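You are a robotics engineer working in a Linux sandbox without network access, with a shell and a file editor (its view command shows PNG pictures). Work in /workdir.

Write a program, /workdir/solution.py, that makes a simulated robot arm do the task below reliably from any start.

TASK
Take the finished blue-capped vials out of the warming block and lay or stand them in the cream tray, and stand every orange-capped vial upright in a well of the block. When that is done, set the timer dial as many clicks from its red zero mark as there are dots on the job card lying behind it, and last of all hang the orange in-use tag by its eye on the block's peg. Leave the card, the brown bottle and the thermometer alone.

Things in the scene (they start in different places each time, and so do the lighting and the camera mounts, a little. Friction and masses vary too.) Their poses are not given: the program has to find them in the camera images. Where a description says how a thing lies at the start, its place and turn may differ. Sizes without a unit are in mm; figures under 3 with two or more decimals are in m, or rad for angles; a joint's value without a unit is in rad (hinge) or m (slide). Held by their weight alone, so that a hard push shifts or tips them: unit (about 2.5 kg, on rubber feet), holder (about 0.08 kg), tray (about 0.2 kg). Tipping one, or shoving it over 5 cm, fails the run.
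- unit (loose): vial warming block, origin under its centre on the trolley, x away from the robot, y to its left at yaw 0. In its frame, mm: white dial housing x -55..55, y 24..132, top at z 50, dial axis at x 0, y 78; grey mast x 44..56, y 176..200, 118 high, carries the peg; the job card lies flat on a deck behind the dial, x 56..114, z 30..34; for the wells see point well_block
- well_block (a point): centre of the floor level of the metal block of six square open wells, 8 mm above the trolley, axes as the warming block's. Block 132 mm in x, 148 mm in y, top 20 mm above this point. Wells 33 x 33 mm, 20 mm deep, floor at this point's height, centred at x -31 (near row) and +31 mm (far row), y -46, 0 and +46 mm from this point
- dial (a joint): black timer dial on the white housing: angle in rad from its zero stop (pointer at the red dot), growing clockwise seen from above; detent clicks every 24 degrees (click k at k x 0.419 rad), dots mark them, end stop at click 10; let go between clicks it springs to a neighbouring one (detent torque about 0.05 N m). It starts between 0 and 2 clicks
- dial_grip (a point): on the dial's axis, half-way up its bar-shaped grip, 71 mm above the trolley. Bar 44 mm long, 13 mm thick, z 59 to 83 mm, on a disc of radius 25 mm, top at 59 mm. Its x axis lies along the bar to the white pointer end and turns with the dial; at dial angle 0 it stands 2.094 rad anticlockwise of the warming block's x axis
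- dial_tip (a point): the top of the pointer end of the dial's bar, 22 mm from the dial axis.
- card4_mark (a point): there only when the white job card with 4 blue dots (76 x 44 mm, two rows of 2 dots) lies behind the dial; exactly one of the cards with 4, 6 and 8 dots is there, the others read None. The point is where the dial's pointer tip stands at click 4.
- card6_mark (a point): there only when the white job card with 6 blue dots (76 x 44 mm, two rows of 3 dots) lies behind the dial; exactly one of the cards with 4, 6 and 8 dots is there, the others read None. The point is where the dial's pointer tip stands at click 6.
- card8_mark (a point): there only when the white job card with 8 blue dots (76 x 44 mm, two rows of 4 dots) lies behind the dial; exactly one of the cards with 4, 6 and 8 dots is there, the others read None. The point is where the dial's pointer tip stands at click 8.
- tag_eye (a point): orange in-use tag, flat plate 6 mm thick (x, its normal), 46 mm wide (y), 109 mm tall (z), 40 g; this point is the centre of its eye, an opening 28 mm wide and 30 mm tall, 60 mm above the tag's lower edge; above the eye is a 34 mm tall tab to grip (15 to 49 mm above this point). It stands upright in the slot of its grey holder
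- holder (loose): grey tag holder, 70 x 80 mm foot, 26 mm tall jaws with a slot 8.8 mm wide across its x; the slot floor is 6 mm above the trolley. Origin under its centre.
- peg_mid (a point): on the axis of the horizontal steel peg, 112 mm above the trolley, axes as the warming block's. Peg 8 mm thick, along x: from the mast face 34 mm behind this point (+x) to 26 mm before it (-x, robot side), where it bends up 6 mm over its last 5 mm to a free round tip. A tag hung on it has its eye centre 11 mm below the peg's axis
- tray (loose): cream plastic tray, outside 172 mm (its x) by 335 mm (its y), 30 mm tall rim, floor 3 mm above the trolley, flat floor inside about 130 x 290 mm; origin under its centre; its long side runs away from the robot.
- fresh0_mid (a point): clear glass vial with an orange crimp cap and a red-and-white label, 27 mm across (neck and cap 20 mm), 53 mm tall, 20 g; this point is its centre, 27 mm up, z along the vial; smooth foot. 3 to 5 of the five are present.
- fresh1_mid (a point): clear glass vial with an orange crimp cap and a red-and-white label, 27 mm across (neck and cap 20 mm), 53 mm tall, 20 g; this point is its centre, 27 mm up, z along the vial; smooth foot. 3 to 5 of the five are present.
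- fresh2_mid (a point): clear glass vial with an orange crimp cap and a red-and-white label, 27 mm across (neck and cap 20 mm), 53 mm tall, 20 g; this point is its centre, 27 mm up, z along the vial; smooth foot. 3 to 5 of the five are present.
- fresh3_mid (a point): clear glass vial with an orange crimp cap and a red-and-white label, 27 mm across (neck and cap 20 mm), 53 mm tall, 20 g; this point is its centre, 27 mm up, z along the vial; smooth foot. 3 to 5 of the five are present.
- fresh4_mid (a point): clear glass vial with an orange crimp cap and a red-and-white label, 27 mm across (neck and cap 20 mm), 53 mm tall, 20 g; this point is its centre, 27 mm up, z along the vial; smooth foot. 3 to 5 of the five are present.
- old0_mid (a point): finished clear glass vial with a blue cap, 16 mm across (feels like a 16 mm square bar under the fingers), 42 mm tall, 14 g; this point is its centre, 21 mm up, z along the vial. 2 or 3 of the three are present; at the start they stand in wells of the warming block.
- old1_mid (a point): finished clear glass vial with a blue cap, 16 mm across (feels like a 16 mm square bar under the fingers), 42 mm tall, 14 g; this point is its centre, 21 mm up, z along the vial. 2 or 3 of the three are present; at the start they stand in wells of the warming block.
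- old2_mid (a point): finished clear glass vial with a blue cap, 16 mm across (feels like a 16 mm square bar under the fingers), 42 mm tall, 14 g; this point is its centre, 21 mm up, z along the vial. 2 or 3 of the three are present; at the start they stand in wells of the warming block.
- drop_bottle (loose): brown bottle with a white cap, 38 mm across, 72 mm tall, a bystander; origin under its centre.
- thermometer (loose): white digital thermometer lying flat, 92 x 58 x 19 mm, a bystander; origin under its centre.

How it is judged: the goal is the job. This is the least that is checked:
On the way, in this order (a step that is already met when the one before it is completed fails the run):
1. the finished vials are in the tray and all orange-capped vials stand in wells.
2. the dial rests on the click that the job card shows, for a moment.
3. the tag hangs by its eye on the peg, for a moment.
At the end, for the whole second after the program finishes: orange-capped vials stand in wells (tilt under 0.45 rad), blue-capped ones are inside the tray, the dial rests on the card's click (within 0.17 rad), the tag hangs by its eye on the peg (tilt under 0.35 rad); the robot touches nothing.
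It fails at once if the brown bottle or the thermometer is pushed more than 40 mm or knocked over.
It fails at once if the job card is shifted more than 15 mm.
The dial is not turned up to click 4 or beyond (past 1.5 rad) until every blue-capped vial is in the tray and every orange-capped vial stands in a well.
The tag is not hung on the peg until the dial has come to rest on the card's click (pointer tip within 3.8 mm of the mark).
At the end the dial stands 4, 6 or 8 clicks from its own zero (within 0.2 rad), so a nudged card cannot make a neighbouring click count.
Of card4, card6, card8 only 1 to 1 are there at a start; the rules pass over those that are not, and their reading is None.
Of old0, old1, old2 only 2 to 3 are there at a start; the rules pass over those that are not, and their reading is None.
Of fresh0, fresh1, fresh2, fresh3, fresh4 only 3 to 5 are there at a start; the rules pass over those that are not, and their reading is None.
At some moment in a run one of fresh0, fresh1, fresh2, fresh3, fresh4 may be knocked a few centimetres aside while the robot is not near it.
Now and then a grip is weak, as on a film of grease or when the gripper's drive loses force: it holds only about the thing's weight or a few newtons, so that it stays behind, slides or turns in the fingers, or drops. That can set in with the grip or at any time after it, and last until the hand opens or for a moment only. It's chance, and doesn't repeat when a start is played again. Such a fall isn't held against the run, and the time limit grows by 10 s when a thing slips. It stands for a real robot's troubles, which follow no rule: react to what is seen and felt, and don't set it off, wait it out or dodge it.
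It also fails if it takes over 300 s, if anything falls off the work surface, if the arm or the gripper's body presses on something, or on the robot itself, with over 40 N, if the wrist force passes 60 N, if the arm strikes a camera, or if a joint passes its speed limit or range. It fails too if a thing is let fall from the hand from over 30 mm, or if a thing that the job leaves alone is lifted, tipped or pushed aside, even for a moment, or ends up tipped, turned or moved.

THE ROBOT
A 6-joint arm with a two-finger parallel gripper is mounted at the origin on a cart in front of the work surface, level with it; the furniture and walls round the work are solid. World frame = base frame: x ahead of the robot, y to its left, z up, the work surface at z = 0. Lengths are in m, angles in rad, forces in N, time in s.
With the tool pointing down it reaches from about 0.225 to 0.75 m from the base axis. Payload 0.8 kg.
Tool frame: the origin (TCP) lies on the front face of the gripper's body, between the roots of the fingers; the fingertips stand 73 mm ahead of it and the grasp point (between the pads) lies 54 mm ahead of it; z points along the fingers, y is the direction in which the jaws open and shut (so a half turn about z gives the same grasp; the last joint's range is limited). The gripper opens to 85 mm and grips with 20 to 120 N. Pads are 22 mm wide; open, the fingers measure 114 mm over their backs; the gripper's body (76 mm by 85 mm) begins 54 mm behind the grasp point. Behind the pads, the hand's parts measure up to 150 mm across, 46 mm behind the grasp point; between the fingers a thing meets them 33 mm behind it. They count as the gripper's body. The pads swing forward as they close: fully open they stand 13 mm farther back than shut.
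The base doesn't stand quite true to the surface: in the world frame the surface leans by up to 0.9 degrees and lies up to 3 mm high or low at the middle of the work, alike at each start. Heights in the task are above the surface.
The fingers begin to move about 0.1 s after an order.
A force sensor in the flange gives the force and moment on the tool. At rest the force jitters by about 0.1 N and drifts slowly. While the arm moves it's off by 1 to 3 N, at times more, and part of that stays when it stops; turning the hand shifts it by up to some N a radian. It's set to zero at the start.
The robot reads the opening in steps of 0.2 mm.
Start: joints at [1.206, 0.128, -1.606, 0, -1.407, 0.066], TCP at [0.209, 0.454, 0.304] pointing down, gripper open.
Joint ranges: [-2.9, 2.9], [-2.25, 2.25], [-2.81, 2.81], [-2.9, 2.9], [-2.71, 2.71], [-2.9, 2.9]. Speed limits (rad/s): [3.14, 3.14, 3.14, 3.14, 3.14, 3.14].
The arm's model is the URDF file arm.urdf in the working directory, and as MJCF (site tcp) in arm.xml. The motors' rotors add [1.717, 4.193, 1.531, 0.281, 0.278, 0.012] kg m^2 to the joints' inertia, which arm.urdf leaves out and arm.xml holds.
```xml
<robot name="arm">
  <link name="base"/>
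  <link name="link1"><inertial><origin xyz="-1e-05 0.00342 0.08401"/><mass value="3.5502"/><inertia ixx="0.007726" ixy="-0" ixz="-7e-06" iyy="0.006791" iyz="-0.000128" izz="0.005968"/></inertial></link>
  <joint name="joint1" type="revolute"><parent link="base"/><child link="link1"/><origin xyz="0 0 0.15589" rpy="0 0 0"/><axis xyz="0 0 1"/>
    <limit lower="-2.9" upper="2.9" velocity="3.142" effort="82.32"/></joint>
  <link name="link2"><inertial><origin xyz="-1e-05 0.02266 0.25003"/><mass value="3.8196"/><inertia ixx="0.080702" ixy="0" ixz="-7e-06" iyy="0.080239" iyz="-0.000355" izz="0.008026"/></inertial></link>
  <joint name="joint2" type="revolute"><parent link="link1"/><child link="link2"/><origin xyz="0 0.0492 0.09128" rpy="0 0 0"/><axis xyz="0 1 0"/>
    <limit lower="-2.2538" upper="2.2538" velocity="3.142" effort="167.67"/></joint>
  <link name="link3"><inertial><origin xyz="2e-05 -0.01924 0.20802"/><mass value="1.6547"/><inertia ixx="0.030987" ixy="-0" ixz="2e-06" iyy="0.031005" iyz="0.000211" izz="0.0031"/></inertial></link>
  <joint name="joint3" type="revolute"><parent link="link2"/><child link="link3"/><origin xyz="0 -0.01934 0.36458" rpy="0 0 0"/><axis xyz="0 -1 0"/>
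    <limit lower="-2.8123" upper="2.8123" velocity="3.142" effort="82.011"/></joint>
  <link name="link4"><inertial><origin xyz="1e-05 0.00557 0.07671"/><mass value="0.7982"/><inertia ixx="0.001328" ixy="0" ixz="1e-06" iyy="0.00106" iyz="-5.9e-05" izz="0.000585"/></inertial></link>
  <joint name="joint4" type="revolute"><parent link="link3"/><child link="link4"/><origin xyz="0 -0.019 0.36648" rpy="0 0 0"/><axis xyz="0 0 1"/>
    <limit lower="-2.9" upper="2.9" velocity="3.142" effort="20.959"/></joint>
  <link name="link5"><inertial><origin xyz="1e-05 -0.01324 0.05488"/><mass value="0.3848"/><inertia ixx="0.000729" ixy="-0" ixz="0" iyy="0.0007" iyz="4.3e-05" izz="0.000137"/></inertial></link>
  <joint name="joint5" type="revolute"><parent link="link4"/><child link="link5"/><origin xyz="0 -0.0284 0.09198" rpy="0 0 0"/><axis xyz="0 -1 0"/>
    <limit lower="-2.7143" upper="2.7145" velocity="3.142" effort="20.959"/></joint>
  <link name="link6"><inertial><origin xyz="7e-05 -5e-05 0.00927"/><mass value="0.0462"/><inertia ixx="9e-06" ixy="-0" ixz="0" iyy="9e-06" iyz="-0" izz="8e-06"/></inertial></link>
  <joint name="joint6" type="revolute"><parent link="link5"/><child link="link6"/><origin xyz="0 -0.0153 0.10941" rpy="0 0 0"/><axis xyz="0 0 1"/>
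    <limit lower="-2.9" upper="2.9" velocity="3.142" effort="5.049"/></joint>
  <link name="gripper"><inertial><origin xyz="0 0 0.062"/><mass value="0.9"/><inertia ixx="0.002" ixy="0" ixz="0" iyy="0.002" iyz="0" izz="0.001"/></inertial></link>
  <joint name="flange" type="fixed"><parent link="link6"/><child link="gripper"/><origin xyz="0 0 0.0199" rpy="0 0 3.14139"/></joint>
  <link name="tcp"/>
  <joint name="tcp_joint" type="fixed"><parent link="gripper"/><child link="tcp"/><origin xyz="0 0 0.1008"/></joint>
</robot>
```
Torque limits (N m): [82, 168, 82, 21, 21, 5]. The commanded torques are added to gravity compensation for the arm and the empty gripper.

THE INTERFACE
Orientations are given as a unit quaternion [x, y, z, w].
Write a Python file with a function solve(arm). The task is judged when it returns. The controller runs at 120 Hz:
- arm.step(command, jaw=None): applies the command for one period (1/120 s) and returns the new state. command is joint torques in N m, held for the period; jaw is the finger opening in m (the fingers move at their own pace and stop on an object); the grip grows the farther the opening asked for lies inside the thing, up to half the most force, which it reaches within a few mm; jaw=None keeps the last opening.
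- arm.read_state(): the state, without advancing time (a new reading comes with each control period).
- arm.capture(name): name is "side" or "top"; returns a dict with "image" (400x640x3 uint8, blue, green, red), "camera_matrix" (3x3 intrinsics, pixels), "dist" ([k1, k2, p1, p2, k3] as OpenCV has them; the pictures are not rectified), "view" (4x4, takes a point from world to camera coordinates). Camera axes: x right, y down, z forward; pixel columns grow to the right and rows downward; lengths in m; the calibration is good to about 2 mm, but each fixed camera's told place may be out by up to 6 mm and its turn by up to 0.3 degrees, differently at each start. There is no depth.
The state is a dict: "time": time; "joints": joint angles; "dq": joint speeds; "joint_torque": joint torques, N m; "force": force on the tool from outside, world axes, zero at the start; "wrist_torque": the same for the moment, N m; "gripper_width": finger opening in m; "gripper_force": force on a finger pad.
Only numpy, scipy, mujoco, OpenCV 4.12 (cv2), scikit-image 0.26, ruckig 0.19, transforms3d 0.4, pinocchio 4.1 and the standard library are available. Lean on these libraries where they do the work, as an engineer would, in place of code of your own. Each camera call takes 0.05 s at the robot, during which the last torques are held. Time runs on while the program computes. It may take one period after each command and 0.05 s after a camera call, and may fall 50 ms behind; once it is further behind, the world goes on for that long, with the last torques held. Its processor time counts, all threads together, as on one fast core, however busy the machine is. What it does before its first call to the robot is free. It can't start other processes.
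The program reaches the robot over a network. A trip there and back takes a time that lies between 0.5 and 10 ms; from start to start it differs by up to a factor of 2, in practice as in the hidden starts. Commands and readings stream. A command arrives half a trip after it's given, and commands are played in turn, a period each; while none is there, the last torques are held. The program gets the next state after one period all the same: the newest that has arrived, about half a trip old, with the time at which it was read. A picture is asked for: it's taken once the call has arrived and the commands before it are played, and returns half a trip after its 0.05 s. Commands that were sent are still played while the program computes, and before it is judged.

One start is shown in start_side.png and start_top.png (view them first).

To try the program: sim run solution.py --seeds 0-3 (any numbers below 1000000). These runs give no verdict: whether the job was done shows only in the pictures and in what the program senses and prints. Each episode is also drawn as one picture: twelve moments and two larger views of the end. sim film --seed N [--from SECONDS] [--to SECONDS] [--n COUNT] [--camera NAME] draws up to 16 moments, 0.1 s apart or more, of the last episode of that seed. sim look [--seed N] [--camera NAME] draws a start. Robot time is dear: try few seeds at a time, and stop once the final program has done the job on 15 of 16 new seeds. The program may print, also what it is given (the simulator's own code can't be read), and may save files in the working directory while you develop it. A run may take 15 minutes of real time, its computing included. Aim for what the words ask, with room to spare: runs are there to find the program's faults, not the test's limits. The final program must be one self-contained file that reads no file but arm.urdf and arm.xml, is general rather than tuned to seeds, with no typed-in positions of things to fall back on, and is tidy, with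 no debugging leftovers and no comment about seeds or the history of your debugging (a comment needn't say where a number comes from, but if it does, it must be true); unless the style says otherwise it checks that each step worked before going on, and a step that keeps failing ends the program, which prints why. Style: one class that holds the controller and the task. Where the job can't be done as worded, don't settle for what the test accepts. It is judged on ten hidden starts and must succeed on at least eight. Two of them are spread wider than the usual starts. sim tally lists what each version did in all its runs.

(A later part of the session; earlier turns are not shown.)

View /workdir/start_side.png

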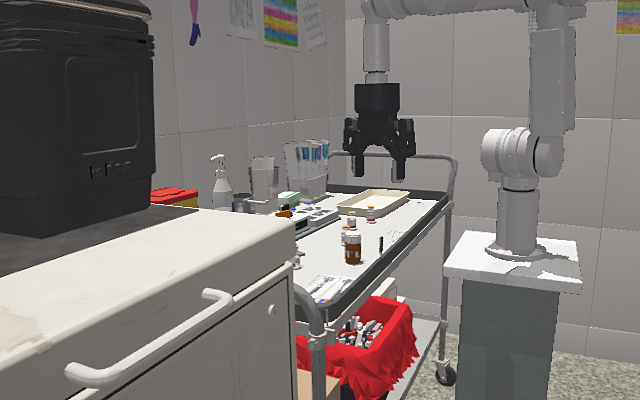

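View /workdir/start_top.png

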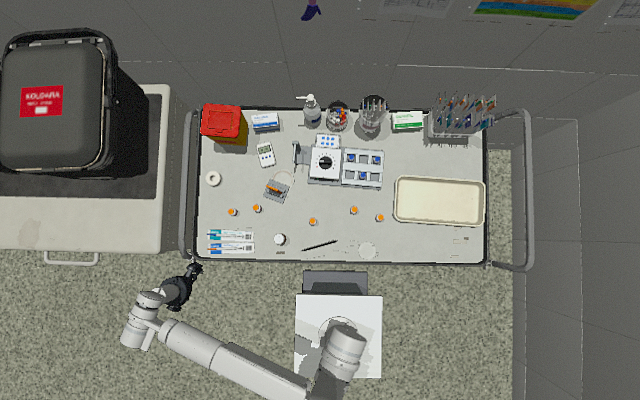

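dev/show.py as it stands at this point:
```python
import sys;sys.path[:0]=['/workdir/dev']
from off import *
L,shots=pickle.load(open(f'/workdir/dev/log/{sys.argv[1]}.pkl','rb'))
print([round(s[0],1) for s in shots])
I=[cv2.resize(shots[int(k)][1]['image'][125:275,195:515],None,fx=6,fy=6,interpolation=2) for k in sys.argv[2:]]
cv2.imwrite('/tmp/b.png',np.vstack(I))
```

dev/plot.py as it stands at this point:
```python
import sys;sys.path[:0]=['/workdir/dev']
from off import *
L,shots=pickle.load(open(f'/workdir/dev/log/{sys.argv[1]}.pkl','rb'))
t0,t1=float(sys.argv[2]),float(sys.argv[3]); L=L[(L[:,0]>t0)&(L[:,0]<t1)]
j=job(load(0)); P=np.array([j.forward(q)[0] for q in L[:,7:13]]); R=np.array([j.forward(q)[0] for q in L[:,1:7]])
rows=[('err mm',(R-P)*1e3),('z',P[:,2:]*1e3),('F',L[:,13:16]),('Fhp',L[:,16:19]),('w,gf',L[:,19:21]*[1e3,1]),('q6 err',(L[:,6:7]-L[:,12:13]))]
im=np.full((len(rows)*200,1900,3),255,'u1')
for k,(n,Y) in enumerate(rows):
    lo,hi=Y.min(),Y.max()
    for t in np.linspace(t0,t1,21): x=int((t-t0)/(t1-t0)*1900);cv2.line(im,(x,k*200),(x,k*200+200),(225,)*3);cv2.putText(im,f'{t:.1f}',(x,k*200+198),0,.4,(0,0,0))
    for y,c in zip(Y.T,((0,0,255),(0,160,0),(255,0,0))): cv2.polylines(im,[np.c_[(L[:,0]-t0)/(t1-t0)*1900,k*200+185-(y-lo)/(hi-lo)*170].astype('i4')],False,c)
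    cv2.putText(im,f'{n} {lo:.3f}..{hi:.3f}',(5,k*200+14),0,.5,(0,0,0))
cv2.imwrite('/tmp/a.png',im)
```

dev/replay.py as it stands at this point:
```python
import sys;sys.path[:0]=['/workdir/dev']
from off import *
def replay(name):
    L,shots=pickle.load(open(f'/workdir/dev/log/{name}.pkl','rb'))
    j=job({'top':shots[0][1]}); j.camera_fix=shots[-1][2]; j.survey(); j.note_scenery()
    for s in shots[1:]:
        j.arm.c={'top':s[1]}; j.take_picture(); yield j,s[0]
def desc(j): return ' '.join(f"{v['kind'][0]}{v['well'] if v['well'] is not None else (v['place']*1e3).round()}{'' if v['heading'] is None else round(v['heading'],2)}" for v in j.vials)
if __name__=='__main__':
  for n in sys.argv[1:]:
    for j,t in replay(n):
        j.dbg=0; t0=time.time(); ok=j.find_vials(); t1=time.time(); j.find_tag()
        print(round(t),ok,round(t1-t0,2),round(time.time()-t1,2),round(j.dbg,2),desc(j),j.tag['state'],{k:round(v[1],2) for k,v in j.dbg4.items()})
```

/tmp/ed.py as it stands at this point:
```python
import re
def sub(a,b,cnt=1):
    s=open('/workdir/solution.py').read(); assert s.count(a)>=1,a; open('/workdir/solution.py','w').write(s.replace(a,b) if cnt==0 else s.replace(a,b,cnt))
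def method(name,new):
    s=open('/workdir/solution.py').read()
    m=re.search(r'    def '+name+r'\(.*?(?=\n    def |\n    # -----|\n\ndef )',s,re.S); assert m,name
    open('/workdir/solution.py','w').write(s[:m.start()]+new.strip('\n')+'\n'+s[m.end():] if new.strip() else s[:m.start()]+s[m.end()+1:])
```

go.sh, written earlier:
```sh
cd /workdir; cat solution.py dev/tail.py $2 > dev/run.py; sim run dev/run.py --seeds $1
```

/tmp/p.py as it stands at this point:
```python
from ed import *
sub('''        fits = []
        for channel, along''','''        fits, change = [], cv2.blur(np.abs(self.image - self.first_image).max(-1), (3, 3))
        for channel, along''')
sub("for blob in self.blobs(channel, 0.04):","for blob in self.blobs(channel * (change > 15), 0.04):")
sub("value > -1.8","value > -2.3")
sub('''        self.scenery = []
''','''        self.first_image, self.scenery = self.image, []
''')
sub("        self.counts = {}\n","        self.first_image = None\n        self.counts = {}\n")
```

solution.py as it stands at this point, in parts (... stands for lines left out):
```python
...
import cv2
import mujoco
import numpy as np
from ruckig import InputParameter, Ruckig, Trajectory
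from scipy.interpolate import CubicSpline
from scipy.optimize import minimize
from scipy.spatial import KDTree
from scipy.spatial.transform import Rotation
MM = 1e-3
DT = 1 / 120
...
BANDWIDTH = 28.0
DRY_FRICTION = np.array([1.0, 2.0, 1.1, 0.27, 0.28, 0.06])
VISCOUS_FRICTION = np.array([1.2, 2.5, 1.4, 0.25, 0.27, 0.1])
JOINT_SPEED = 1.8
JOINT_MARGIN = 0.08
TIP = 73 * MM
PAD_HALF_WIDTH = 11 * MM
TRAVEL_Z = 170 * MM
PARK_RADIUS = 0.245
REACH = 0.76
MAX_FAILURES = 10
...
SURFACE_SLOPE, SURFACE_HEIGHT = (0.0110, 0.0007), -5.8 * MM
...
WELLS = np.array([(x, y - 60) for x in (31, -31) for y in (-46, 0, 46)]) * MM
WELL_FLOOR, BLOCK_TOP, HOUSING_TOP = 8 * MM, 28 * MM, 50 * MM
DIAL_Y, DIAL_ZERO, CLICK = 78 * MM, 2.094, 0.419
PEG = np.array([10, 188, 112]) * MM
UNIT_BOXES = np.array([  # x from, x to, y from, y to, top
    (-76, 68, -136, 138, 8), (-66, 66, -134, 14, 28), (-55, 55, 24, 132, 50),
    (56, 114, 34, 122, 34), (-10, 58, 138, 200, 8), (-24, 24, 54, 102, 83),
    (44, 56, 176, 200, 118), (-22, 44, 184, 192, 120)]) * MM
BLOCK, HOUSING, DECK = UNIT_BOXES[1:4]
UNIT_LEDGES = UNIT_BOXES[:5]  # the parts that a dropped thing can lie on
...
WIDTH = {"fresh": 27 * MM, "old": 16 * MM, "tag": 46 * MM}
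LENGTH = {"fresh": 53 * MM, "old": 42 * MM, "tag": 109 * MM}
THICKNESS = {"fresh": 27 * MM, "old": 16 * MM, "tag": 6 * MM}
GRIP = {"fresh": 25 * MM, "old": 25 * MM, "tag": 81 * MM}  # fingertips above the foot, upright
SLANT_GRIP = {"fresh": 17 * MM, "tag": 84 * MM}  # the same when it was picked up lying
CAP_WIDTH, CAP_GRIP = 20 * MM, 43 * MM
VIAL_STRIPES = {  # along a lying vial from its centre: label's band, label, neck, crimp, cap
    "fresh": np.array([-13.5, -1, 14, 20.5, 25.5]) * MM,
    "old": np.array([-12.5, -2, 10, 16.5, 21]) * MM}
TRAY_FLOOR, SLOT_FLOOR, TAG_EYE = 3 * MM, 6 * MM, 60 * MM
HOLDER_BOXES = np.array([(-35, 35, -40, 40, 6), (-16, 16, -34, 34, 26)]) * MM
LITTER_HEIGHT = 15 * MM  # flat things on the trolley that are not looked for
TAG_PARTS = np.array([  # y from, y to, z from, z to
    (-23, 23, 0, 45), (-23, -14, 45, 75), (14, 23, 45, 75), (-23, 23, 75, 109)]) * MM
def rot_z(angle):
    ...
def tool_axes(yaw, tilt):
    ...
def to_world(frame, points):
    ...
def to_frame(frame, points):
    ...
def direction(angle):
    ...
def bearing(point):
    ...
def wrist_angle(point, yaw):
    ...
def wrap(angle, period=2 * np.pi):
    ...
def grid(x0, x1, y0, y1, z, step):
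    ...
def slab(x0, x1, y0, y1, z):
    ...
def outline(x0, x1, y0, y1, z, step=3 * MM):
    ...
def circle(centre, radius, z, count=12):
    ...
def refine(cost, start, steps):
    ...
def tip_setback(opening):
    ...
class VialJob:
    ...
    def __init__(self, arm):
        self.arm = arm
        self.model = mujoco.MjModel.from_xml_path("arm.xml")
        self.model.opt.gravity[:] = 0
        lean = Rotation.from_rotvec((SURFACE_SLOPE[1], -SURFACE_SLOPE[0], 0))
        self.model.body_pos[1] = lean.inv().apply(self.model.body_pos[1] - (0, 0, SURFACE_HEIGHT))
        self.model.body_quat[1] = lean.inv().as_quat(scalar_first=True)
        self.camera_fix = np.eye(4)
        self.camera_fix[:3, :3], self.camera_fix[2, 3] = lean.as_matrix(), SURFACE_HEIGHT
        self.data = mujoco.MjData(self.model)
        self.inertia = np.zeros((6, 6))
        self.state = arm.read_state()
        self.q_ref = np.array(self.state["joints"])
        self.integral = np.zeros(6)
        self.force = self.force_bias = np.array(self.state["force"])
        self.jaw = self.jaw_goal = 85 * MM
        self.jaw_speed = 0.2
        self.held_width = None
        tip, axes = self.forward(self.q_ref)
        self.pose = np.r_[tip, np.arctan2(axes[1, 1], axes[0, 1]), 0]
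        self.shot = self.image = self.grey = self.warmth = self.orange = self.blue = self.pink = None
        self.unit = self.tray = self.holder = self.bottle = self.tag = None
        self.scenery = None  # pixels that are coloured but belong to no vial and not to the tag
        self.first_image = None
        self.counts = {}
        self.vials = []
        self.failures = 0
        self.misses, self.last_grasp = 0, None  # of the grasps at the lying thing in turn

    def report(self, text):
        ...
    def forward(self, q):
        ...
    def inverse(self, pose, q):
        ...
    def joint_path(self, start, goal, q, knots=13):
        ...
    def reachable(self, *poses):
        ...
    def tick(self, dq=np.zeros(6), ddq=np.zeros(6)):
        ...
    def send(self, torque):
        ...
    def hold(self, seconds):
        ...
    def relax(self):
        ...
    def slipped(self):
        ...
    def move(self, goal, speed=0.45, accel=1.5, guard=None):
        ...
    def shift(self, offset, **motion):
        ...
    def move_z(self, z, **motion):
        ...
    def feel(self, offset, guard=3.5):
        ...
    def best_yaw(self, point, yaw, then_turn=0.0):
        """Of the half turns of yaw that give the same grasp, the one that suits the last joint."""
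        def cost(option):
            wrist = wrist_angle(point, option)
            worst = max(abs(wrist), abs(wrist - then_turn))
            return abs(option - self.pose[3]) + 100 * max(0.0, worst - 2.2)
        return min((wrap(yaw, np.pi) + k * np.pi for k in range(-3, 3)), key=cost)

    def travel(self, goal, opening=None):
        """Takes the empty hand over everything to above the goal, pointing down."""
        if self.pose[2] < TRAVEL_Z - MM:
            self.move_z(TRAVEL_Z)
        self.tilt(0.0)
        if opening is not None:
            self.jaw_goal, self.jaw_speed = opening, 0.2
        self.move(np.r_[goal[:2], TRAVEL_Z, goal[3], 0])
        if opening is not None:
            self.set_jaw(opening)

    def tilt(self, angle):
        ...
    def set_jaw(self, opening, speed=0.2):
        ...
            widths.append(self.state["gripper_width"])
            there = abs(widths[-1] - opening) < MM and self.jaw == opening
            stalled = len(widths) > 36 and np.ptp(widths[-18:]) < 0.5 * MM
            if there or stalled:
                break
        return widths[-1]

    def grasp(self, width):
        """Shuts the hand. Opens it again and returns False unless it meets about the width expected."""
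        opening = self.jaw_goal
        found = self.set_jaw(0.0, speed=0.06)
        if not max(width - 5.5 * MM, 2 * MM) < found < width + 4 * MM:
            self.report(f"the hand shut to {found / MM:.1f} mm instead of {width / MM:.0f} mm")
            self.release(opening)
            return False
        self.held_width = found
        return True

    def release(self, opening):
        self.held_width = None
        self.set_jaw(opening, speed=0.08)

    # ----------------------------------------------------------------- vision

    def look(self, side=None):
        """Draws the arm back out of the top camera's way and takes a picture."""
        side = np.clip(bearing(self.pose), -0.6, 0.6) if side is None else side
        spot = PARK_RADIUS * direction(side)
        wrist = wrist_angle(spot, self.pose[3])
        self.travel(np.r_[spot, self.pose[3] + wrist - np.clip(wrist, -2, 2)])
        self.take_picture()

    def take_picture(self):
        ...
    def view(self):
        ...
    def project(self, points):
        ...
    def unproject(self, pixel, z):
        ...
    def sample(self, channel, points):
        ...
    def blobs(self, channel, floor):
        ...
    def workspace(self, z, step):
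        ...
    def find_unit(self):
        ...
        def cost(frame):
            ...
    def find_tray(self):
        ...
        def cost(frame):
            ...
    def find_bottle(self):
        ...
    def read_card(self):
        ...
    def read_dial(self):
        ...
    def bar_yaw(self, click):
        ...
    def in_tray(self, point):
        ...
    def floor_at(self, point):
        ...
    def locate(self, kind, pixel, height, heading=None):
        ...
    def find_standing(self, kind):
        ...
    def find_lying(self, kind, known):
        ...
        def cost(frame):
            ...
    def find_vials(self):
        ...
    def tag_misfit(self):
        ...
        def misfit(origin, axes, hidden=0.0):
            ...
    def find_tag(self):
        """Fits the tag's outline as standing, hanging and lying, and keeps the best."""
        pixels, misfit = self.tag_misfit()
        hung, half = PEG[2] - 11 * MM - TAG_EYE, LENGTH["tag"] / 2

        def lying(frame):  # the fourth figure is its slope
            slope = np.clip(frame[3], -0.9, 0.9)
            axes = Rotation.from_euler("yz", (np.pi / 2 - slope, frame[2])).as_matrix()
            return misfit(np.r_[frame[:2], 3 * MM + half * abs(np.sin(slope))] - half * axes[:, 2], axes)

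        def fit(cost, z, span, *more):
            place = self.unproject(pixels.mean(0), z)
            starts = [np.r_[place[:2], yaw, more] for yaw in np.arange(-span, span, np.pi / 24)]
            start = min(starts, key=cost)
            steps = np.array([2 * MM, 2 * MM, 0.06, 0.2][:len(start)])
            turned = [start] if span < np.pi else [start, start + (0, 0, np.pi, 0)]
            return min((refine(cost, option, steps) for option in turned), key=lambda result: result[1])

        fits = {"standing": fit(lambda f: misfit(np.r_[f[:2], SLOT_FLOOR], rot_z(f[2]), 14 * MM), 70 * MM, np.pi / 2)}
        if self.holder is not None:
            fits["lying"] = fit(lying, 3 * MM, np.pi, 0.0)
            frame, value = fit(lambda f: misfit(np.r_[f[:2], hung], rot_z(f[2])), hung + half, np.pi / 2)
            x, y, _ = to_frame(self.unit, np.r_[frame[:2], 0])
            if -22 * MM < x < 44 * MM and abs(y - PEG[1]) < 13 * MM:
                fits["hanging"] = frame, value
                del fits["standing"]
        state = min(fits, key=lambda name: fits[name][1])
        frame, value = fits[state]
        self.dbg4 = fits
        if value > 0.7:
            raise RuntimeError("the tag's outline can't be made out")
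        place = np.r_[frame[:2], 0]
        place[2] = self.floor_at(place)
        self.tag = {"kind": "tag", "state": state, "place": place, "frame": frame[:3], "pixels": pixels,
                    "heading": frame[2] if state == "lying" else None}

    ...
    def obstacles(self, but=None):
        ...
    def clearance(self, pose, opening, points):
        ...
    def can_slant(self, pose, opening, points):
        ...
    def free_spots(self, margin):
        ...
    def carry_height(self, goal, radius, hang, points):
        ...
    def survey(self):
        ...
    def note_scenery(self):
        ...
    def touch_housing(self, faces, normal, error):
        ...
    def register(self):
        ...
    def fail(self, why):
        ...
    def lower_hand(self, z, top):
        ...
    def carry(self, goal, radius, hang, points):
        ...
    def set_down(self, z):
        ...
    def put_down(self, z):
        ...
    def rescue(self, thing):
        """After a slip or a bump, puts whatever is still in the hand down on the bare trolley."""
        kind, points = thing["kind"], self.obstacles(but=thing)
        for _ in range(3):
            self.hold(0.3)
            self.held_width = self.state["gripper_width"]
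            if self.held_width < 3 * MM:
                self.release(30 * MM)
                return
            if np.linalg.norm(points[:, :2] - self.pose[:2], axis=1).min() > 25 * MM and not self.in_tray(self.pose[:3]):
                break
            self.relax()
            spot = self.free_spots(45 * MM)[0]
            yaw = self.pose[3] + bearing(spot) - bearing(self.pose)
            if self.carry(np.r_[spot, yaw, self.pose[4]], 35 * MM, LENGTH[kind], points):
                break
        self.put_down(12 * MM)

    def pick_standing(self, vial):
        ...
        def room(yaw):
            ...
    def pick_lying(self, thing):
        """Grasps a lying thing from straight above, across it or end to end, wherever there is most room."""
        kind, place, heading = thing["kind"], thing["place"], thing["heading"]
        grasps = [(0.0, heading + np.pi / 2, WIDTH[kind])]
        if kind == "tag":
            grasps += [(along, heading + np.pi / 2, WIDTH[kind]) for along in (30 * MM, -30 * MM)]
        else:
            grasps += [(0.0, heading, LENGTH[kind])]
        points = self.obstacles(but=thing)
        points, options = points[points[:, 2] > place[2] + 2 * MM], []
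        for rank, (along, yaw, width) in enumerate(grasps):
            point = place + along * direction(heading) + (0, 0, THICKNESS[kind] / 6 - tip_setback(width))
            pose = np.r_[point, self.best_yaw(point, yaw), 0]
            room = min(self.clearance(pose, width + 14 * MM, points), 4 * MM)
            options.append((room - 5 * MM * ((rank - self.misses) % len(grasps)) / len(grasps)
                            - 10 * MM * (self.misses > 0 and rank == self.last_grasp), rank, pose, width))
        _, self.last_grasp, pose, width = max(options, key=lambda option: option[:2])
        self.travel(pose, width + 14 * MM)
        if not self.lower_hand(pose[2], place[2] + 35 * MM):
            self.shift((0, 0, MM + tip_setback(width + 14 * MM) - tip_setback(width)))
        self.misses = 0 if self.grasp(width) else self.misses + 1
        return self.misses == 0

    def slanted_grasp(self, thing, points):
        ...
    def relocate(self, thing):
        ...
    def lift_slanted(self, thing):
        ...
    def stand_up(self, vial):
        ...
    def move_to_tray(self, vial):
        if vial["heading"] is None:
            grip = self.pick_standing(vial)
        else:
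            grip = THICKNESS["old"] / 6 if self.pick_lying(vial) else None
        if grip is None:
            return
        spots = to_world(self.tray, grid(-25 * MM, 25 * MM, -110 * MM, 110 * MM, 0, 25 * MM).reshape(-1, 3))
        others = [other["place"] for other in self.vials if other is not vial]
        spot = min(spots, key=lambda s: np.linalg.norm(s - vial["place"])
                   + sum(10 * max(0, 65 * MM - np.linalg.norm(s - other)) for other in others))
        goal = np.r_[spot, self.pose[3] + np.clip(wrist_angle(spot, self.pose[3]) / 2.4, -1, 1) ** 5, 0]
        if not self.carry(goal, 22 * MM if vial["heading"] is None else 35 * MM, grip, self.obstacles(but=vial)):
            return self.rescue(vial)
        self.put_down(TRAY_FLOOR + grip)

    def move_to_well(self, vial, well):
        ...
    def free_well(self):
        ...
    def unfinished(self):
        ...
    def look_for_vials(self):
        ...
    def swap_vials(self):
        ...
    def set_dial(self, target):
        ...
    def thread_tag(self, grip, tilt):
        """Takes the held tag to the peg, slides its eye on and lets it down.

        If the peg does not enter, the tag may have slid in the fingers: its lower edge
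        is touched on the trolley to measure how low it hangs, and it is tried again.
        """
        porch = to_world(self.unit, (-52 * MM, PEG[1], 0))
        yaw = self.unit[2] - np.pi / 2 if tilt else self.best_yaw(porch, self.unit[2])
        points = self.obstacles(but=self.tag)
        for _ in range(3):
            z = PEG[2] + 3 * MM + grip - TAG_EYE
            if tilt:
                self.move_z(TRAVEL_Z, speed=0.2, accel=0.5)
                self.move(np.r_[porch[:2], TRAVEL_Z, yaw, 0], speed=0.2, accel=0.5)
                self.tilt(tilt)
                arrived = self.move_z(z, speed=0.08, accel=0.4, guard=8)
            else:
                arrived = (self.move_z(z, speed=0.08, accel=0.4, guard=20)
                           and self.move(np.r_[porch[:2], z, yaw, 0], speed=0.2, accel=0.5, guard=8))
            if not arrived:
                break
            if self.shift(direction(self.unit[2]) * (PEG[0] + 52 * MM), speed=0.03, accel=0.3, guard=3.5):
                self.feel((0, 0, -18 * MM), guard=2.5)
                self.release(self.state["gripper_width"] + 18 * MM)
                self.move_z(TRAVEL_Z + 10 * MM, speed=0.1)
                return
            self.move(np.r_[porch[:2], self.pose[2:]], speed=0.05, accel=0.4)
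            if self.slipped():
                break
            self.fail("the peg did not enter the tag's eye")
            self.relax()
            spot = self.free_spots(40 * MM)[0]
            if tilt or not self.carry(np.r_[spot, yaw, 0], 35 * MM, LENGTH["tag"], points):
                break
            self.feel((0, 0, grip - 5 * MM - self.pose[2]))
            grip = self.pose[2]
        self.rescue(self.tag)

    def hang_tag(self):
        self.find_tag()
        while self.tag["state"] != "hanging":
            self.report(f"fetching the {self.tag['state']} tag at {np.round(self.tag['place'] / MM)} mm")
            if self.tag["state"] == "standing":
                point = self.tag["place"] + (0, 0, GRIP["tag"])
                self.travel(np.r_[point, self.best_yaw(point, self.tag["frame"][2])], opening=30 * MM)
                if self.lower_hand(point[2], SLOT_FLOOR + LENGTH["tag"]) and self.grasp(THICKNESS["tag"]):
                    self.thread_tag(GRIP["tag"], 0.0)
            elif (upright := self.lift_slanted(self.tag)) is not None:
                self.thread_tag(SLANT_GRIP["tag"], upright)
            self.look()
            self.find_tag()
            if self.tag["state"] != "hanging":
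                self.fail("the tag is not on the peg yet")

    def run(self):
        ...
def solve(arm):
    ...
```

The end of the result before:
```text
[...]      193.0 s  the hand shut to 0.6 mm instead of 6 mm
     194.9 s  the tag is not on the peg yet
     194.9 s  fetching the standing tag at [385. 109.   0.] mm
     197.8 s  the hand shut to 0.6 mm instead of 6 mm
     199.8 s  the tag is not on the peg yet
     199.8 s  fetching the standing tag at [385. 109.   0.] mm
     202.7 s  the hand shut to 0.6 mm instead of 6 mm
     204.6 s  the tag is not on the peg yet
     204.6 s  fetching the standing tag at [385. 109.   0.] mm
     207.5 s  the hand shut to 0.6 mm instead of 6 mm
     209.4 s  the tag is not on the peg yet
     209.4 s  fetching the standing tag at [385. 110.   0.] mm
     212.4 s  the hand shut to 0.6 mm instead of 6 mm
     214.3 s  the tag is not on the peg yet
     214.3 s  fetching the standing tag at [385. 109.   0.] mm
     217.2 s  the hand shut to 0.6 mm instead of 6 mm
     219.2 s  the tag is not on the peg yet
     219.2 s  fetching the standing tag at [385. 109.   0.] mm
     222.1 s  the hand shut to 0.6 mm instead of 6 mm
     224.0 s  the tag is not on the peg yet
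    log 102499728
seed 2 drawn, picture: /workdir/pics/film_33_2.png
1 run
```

```bash
cd /workdir; cp dev/log/102499728.pkl dev/log/lying2.pkl; python dev/show.py lying2 4 -1; python dev/plot.py lying2 76 110; python dev/replay.py lying2 | tail -2; sim film --seed 2 --from 178 --to 183 --n 12
```

View /tmp/b.png

View /tmp/a.png

```text
[0.1, 11.3, 24.6, 40.3, 56.2, 56.5, 66.1, 76.5, 83.7, 94.6, 108.4, 121.5, 135.2, 148.7, 165.1, 173.2, 185.2, 190.1, 194.9, 199.8, 204.6, 209.4, 214.3, 219.2, 224.0]
219 True 0.16 0.07 -3.66 f2 f1 f0 o[ 564. -200.    3.] o[ 539. -323.    3.] o[ 589. -273.    3.]4.29 standing {'standing': np.float64(0.69), 'lying': np.float64(5.52)}
224 True 0.18 0.12 -3.63 f2 f1 f0 o[ 564. -200.    3.] o[ 539. -323.    3.] o[ 589. -273.    3.]4.3 standing {'standing': np.float64(0.69), 'lying': np.float64(5.53)}
picture: /workdir/pics/part_0_2.png
```

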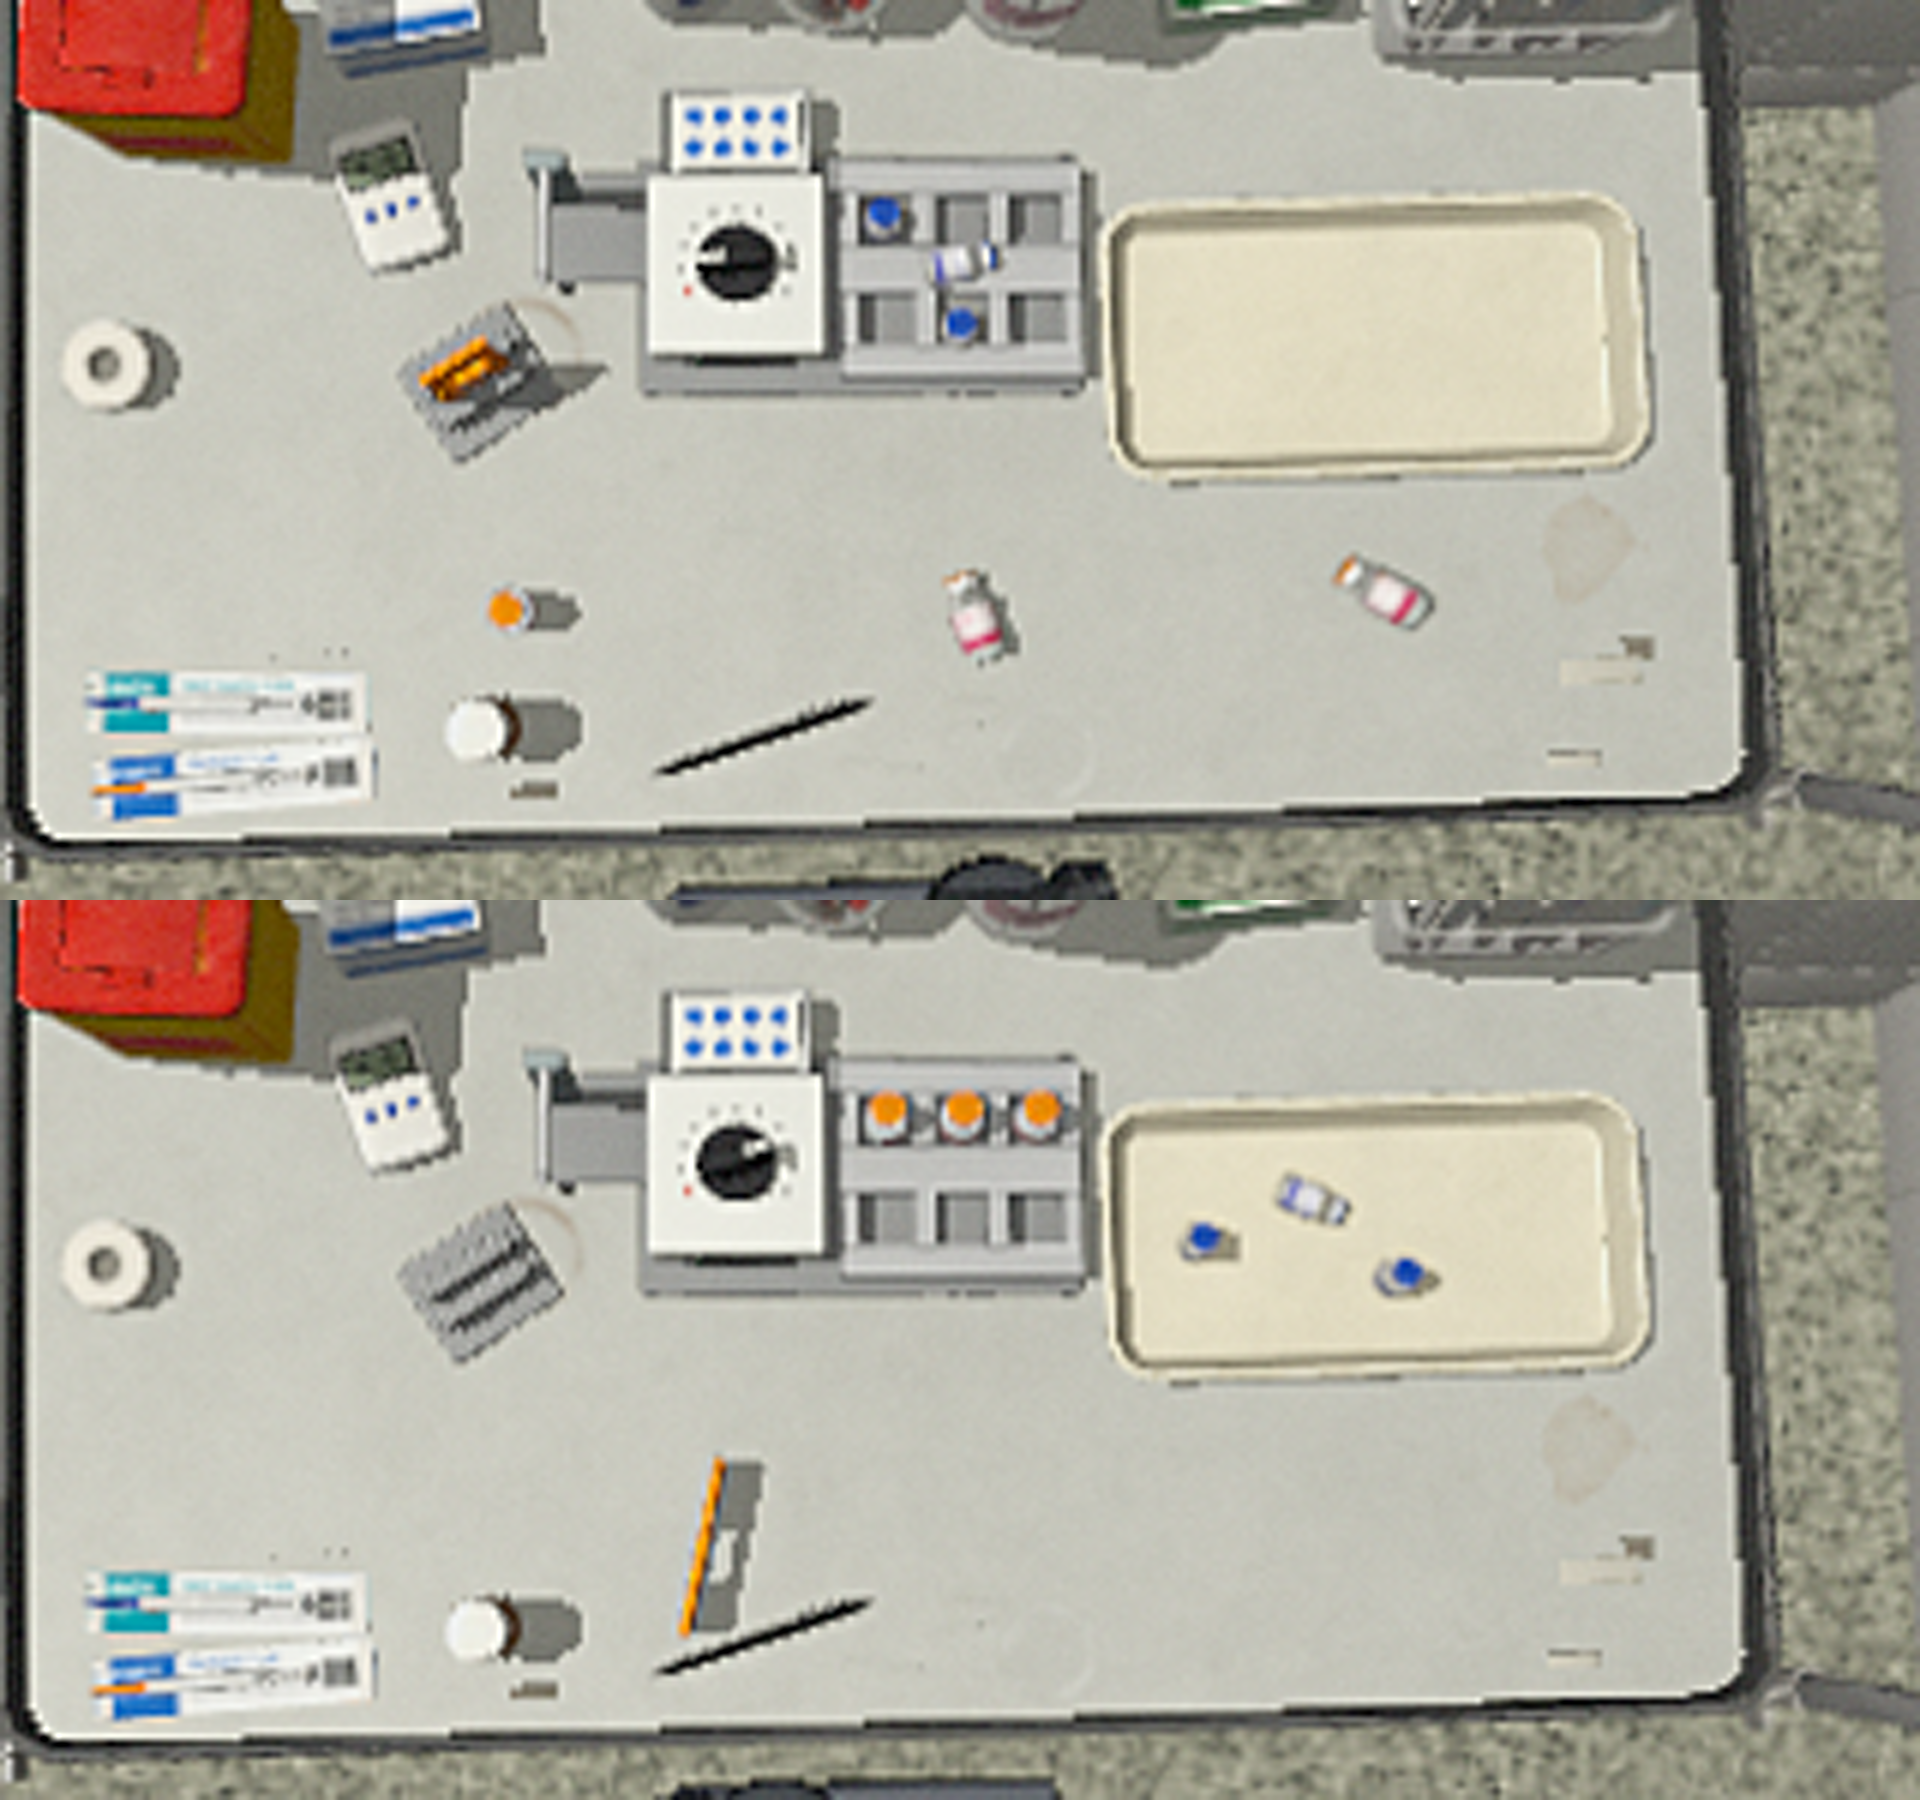

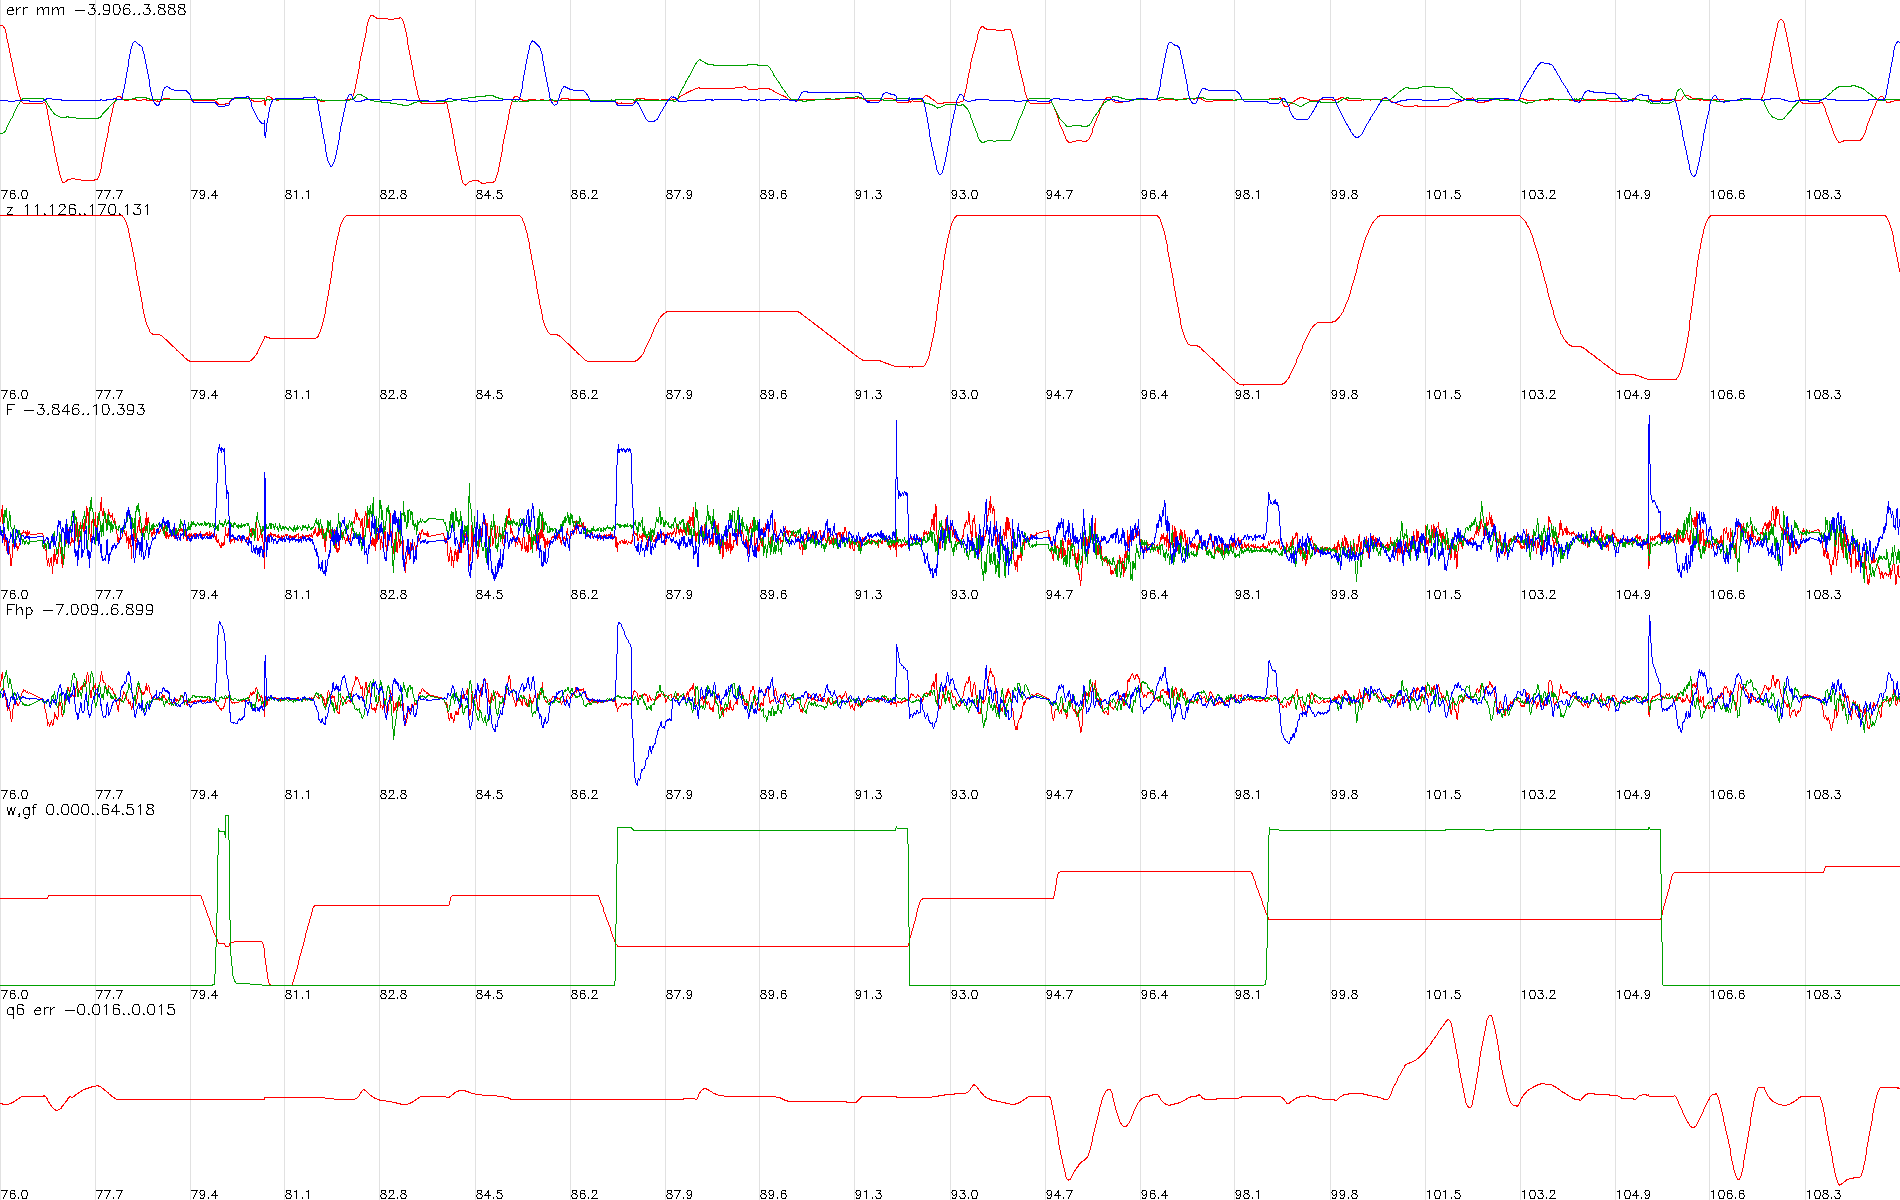

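```bash
cd /workdir; cat > /tmp/p.py <<'E'
from ed import *
sub("value > -2.3","value > -2.0")
sub('''    def travel(self''','''    def easy_yaw(self, point):
        """The present yaw, or the nearest one that keeps the last joint well in range at a point."""
        wrist = wrist_angle(point, self.pose[3])
        return self.pose[3] + wrist - np.clip(wrist, -2.3, 2.3)

    def travel(self''')
sub('''        wrist = wrist_angle(spot, self.pose[3])
        self.travel(np.r_[spot, self.pose[3] + wrist - np.clip(wrist, -2, 2)])''','''        self.travel(np.r_[spot, self.easy_yaw(spot)])''')
sub('''            yaw = self.pose[3] + bearing(spot) - bearing(self.pose)
            if self.carry(np.r_[spot, yaw, self.pose[4]]''','''            if self.carry(np.r_[spot, self.easy_yaw(spot), self.pose[4]]''')
sub("self.pose[3] + np.clip(wrist_angle(spot, self.pose[3]) / 2.4, -1, 1) ** 5","self.easy_yaw(spot)")
method('grasp','''
    def grasp(self, width):
        """Shuts the hand. Opens it again and returns False unless it firmly holds about the width expected."""
        opening = self.jaw_goal
        found, force = self.set_jaw(0.0, speed=0.06), self.state["gripper_force"]
        if not max(width - 5.5 * MM, 2 * MM) < found < width + 4 * MM or force < 15:
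            self.report(f"poor grasp: {found / MM:.1f} mm for {width / MM:.0f} mm, with {force:.0f} N")
            self.release(opening)
            return False
        self.held_width = found
        return True
''')
sub('''        for rank, (along, yaw, width) in enumerate(grasps):''','''        for along, yaw, width in grasps:''')
sub('''            room = min(self.clearance(pose, width + 14 * MM, points), 4 * MM)
            options.append((room - 5 * MM * ((rank - self.misses) % len(grasps)) / len(grasps)
                            - 10 * MM * (self.misses > 0 and rank == self.last_grasp), rank, pose, width))
        _, self.last_grasp, pose, width = max(options, key=lambda option: option[:2])
''','''            options.append((min(self.clearance(pose, width + 14 * MM, points), 3 * MM), pose, width))
        _, pose, width = sorted(options, key=lambda option: -option[0])[self.misses % len(options)]
''')
sub('''across it or end to end, wherever there is most room."""''','''the roomiest way first and the next after a miss."""''')
sub("        self.misses, self.last_grasp = 0, None  # of the grasps at the lying thing in turn\n","        self.misses = 0  # failed grasps in a row at a lying thing\n")
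sub('''        def fit(cost, z, span, *more):''','''        def on_edge(frame):
            axes = Rotation.from_euler("xz", (np.pi / 2, frame[2])).as_matrix()
            return misfit(np.r_[frame[:2], WIDTH["tag"] / 2] - half * axes[:, 2], axes)

        def fit(cost, z, span, *more):''')
sub('''            fits["lying"] = fit(lying, 3 * MM, np.pi, 0.0)
''','''            fits["lying"] = fit(lying, 3 * MM, np.pi, 0.0)
            fits["edgewise"] = fit(on_edge, WIDTH["tag"] / 2, np.pi / 2)
''')
sub("as standing, hanging and lying,","as standing, lying, on its long edge and hanging,")
sub("value > 0.7:","value > 0.8:")
sub('''    def hang_tag(self):''','''    def push_tag_flat(self):
        """Tips the tag off its long edge, towards the side with more room."""
        points, normal = self.obstacles(but=self.tag), direction(self.tag["frame"][2])
        place = self.tag["place"] + (0, 0, 32 * MM)
        push = max((normal, -normal), key=lambda d: np.linalg.norm(points - place - 40 * MM * d, axis=1).min())
        start = place - 27 * MM * push
        self.travel(np.r_[start, self.best_yaw(start, self.tag["frame"][2])], opening=0.0)
        if self.lower_hand(start[2], place[2] + 20 * MM):
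            self.shift(38 * MM * push, speed=0.04, accel=0.4, guard=5)

    def hang_tag(self):''')
sub('''            elif (upright :=''','''            elif self.tag["state"] == "edgewise":
                self.push_tag_flat()
            elif (upright :=''')
sub('''                arrived = (self.move_z(z, speed=0.08, accel=0.4, guard=20)
                           and self.move(np.r_[porch[:2], z, yaw, 0], speed=0.2, accel=0.5, guard=8))
''','''                x, y, _ = to_frame(self.unit, self.pose[:3])
                corner = to_world(self.unit, (min(x, -40 * MM), y, 0))
                arrived = self.move_z(z, speed=0.08, accel=0.4, guard=20) and all(
                    self.move(np.r_[spot[:2], z, yaw, 0], speed=0.2, accel=0.5, guard=8) for spot in (corner, porch))
''')
E
PYTHONPATH=/tmp python /tmp/p.py; python dev/replay.py lying2 96467597 103337945| grep -o "\(standing\|hanging\|edgewise\|lying\) {.*" | sed 's/np.float64//g' | uniq | tail -32
cat > dev/t3.py <<'E'
class Test(Logged):
    def swap_vials(s): s.look_for_vials()
    def set_dial(s,t): Logged.set_dial(s,3)
    def unfinished(s): return []
    def hang_tag(s):
        s.find_tag(); p=s.tag['place']+(0,0,.081); s.relax(); xy=s.free_spots(.1)[0][:2]; s.report(str(xy))
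        s.travel(np.r_[p,s.best_yaw(p,s.tag['frame'][2])],opening=.03); s.lower_hand(p[2],.115); s.grasp(.006)
        s.move_z(.17,speed=.1); s.move(np.r_[xy,.17,s.best_yaw(xy,.2),0]);s.move(np.r_[s.pose[:4],.4]); s.move_z(.1,speed=.1,guard=6); s.feel((0,0,-.06)); s.release(.06); s.hold(1); s.look()
        super().hang_tag()
    def thread_tag(s,*a):
        s.report('threading'); super().thread_tag(*a)
    def find_tag(s):
        super().find_tag(); s.report(str({k:(v[0].round(3).tolist(),round(float(v[1]),2)) for k,v in s.dbg4.items()}))
E
sed -i 's/def set_dial(s,t): Logged.set_dial(s,3)/def set_dial(s,t): Logged.set_dial(s,t)/' dev/t3.py; bash dev/go.sh 6 dev/t3.py
```

```text
standing {'standing': (0.09), 'lying': (1.5), 'edgewise': (0.8)}
standing {'standing': (0.1), 'lying': (1.58), 'edgewise': (1.1)}
standing {'standing': (0.1), 'lying': (1.41), 'edgewise': (0.79)}
standing {'standing': (0.1), 'lying': (1.55), 'edgewise': (0.77)}
standing {'standing': (0.09), 'lying': (1.52), 'edgewise': (0.76)}
standing {'standing': (0.1), 'lying': (1.54), 'edgewise': (0.81)}
standing {'standing': (0.09), 'lying': (1.48), 'edgewise': (1.1)}
standing {'standing': (0.09), 'lying': (1.5), 'edgewise': (1.08)}
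edgewise {'standing': (0.69), 'lying': (5.46), 'edgewise': (0.14)}
edgewise {'standing': (0.68), 'lying': (5.54), 'edgewise': (0.15)}
edgewise {'standing': (0.69), 'lying': (5.51), 'edgewise': (0.14)}
edgewise {'standing': (0.69), 'lying': (5.53), 'edgewise': (0.15)}
edgewise {'standing': (0.68), 'lying': (5.5), 'edgewise': (0.15)}
edgewise {'standing': (0.7), 'lying': (5.59), 'edgewise': (0.17)}
edgewise {'standing': (0.69), 'lying': (5.55), 'edgewise': (0.14)}
edgewise {'standing': (0.69), 'lying': (5.52), 'edgewise': (0.13)}
edgewise {'standing': (0.69), 'lying': (5.53), 'edgewise': (0.15)}
standing {'standing': (0.08), 'lying': (7.19), 'edgewise': (0.75)}
standing {'standing': (0.07), 'lying': (4.26), 'edgewise': (0.75)}
standing {'standing': (0.08), 'lying': (7.09), 'edgewise': (0.74)}
standing {'standing': (0.08), 'lying': (7.13), 'edgewise': (0.73)}
standing {'standing': (0.08), 'lying': (7.08), 'edgewise': (0.74)}
standing {'standing': (0.07), 'lying': (7.07), 'edgewise': (0.74)}
hanging {'lying': (1.22), 'edgewise': (1.02), 'hanging': (0.23)}
standing {'standing': (0.09), 'lying': (1.89), 'edgewise': (0.78)}
standing {'standing': (0.09), 'lying': (1.88), 'edgewise': (0.8)}
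standing {'standing': (0.08), 'lying': (1.83), 'edgewise': (0.79)}
standing {'standing': (0.09), 'lying': (1.77), 'edgewise': (0.76)}
standing {'standing': (0.09), 'lying': (1.87), 'edgewise': (0.76)}
standing {'standing': (0.09), 'lying': (1.73), 'edgewise': (0.77)}
standing {'standing': (0.09), 'lying': (1.0), 'edgewise': (0.75)}
hanging {'lying': (1.44), 'edgewise': (1.05), 'hanging': (0.25)}
seed 6: ran (43.15 s, 0.19 s of it while the program computed)
  peaks (forces smoothed over 0.04 s; joint_speed as a share of its limit): {'wrist_N': 7.11, 'joint_speed': 0.57}
  printed:
       0.1 s  {'standing': ([0.534, 0.334, -0.245], 0.12)}
       0.1 s  2 finished and 3 fresh vials, 4 dots on the card
       9.6 s  the camera was off by [-0.4  2.3] mm
      11.6 s  turning the dial from click 2 to 4
      19.2 s  {'standing': ([0.534, 0.336, -0.263], 0.12), 'lying': ([0.437, 0.396, -2.553, 1.771], 1.0), 'edgewise': ([0.54, 0.347, -0.303], 0.79)}
      19.3 s  [ 0.38472868 -0.1       ]
      29.4 s  {'standing': ([0.534, 0.337, -0.315], 0.14), 'lying': ([0.453, 0.327, -2.533, 3.907], 1.0), 'edgewise': ([0.539, 0.346, -0.365], 0.83)}
      29.4 s  fetching the standing tag at [534. 337.   6.] mm
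      33.2 s  threading
      41.7 s  {'lying': ([0.687, 0.21, -0.111, 2.17], 1.59), 'edgewise': ([0.662, 0.215, -0.465], 1.24), 'hanging': ([0.646, 0.203, -0.146], 0.44)}
      41.7 s  done: vials swapped, dial set, tag on the peg
    log 90174842
seed 6 drawn, picture: /workdir/pics/film_34_6.png
1 run
```

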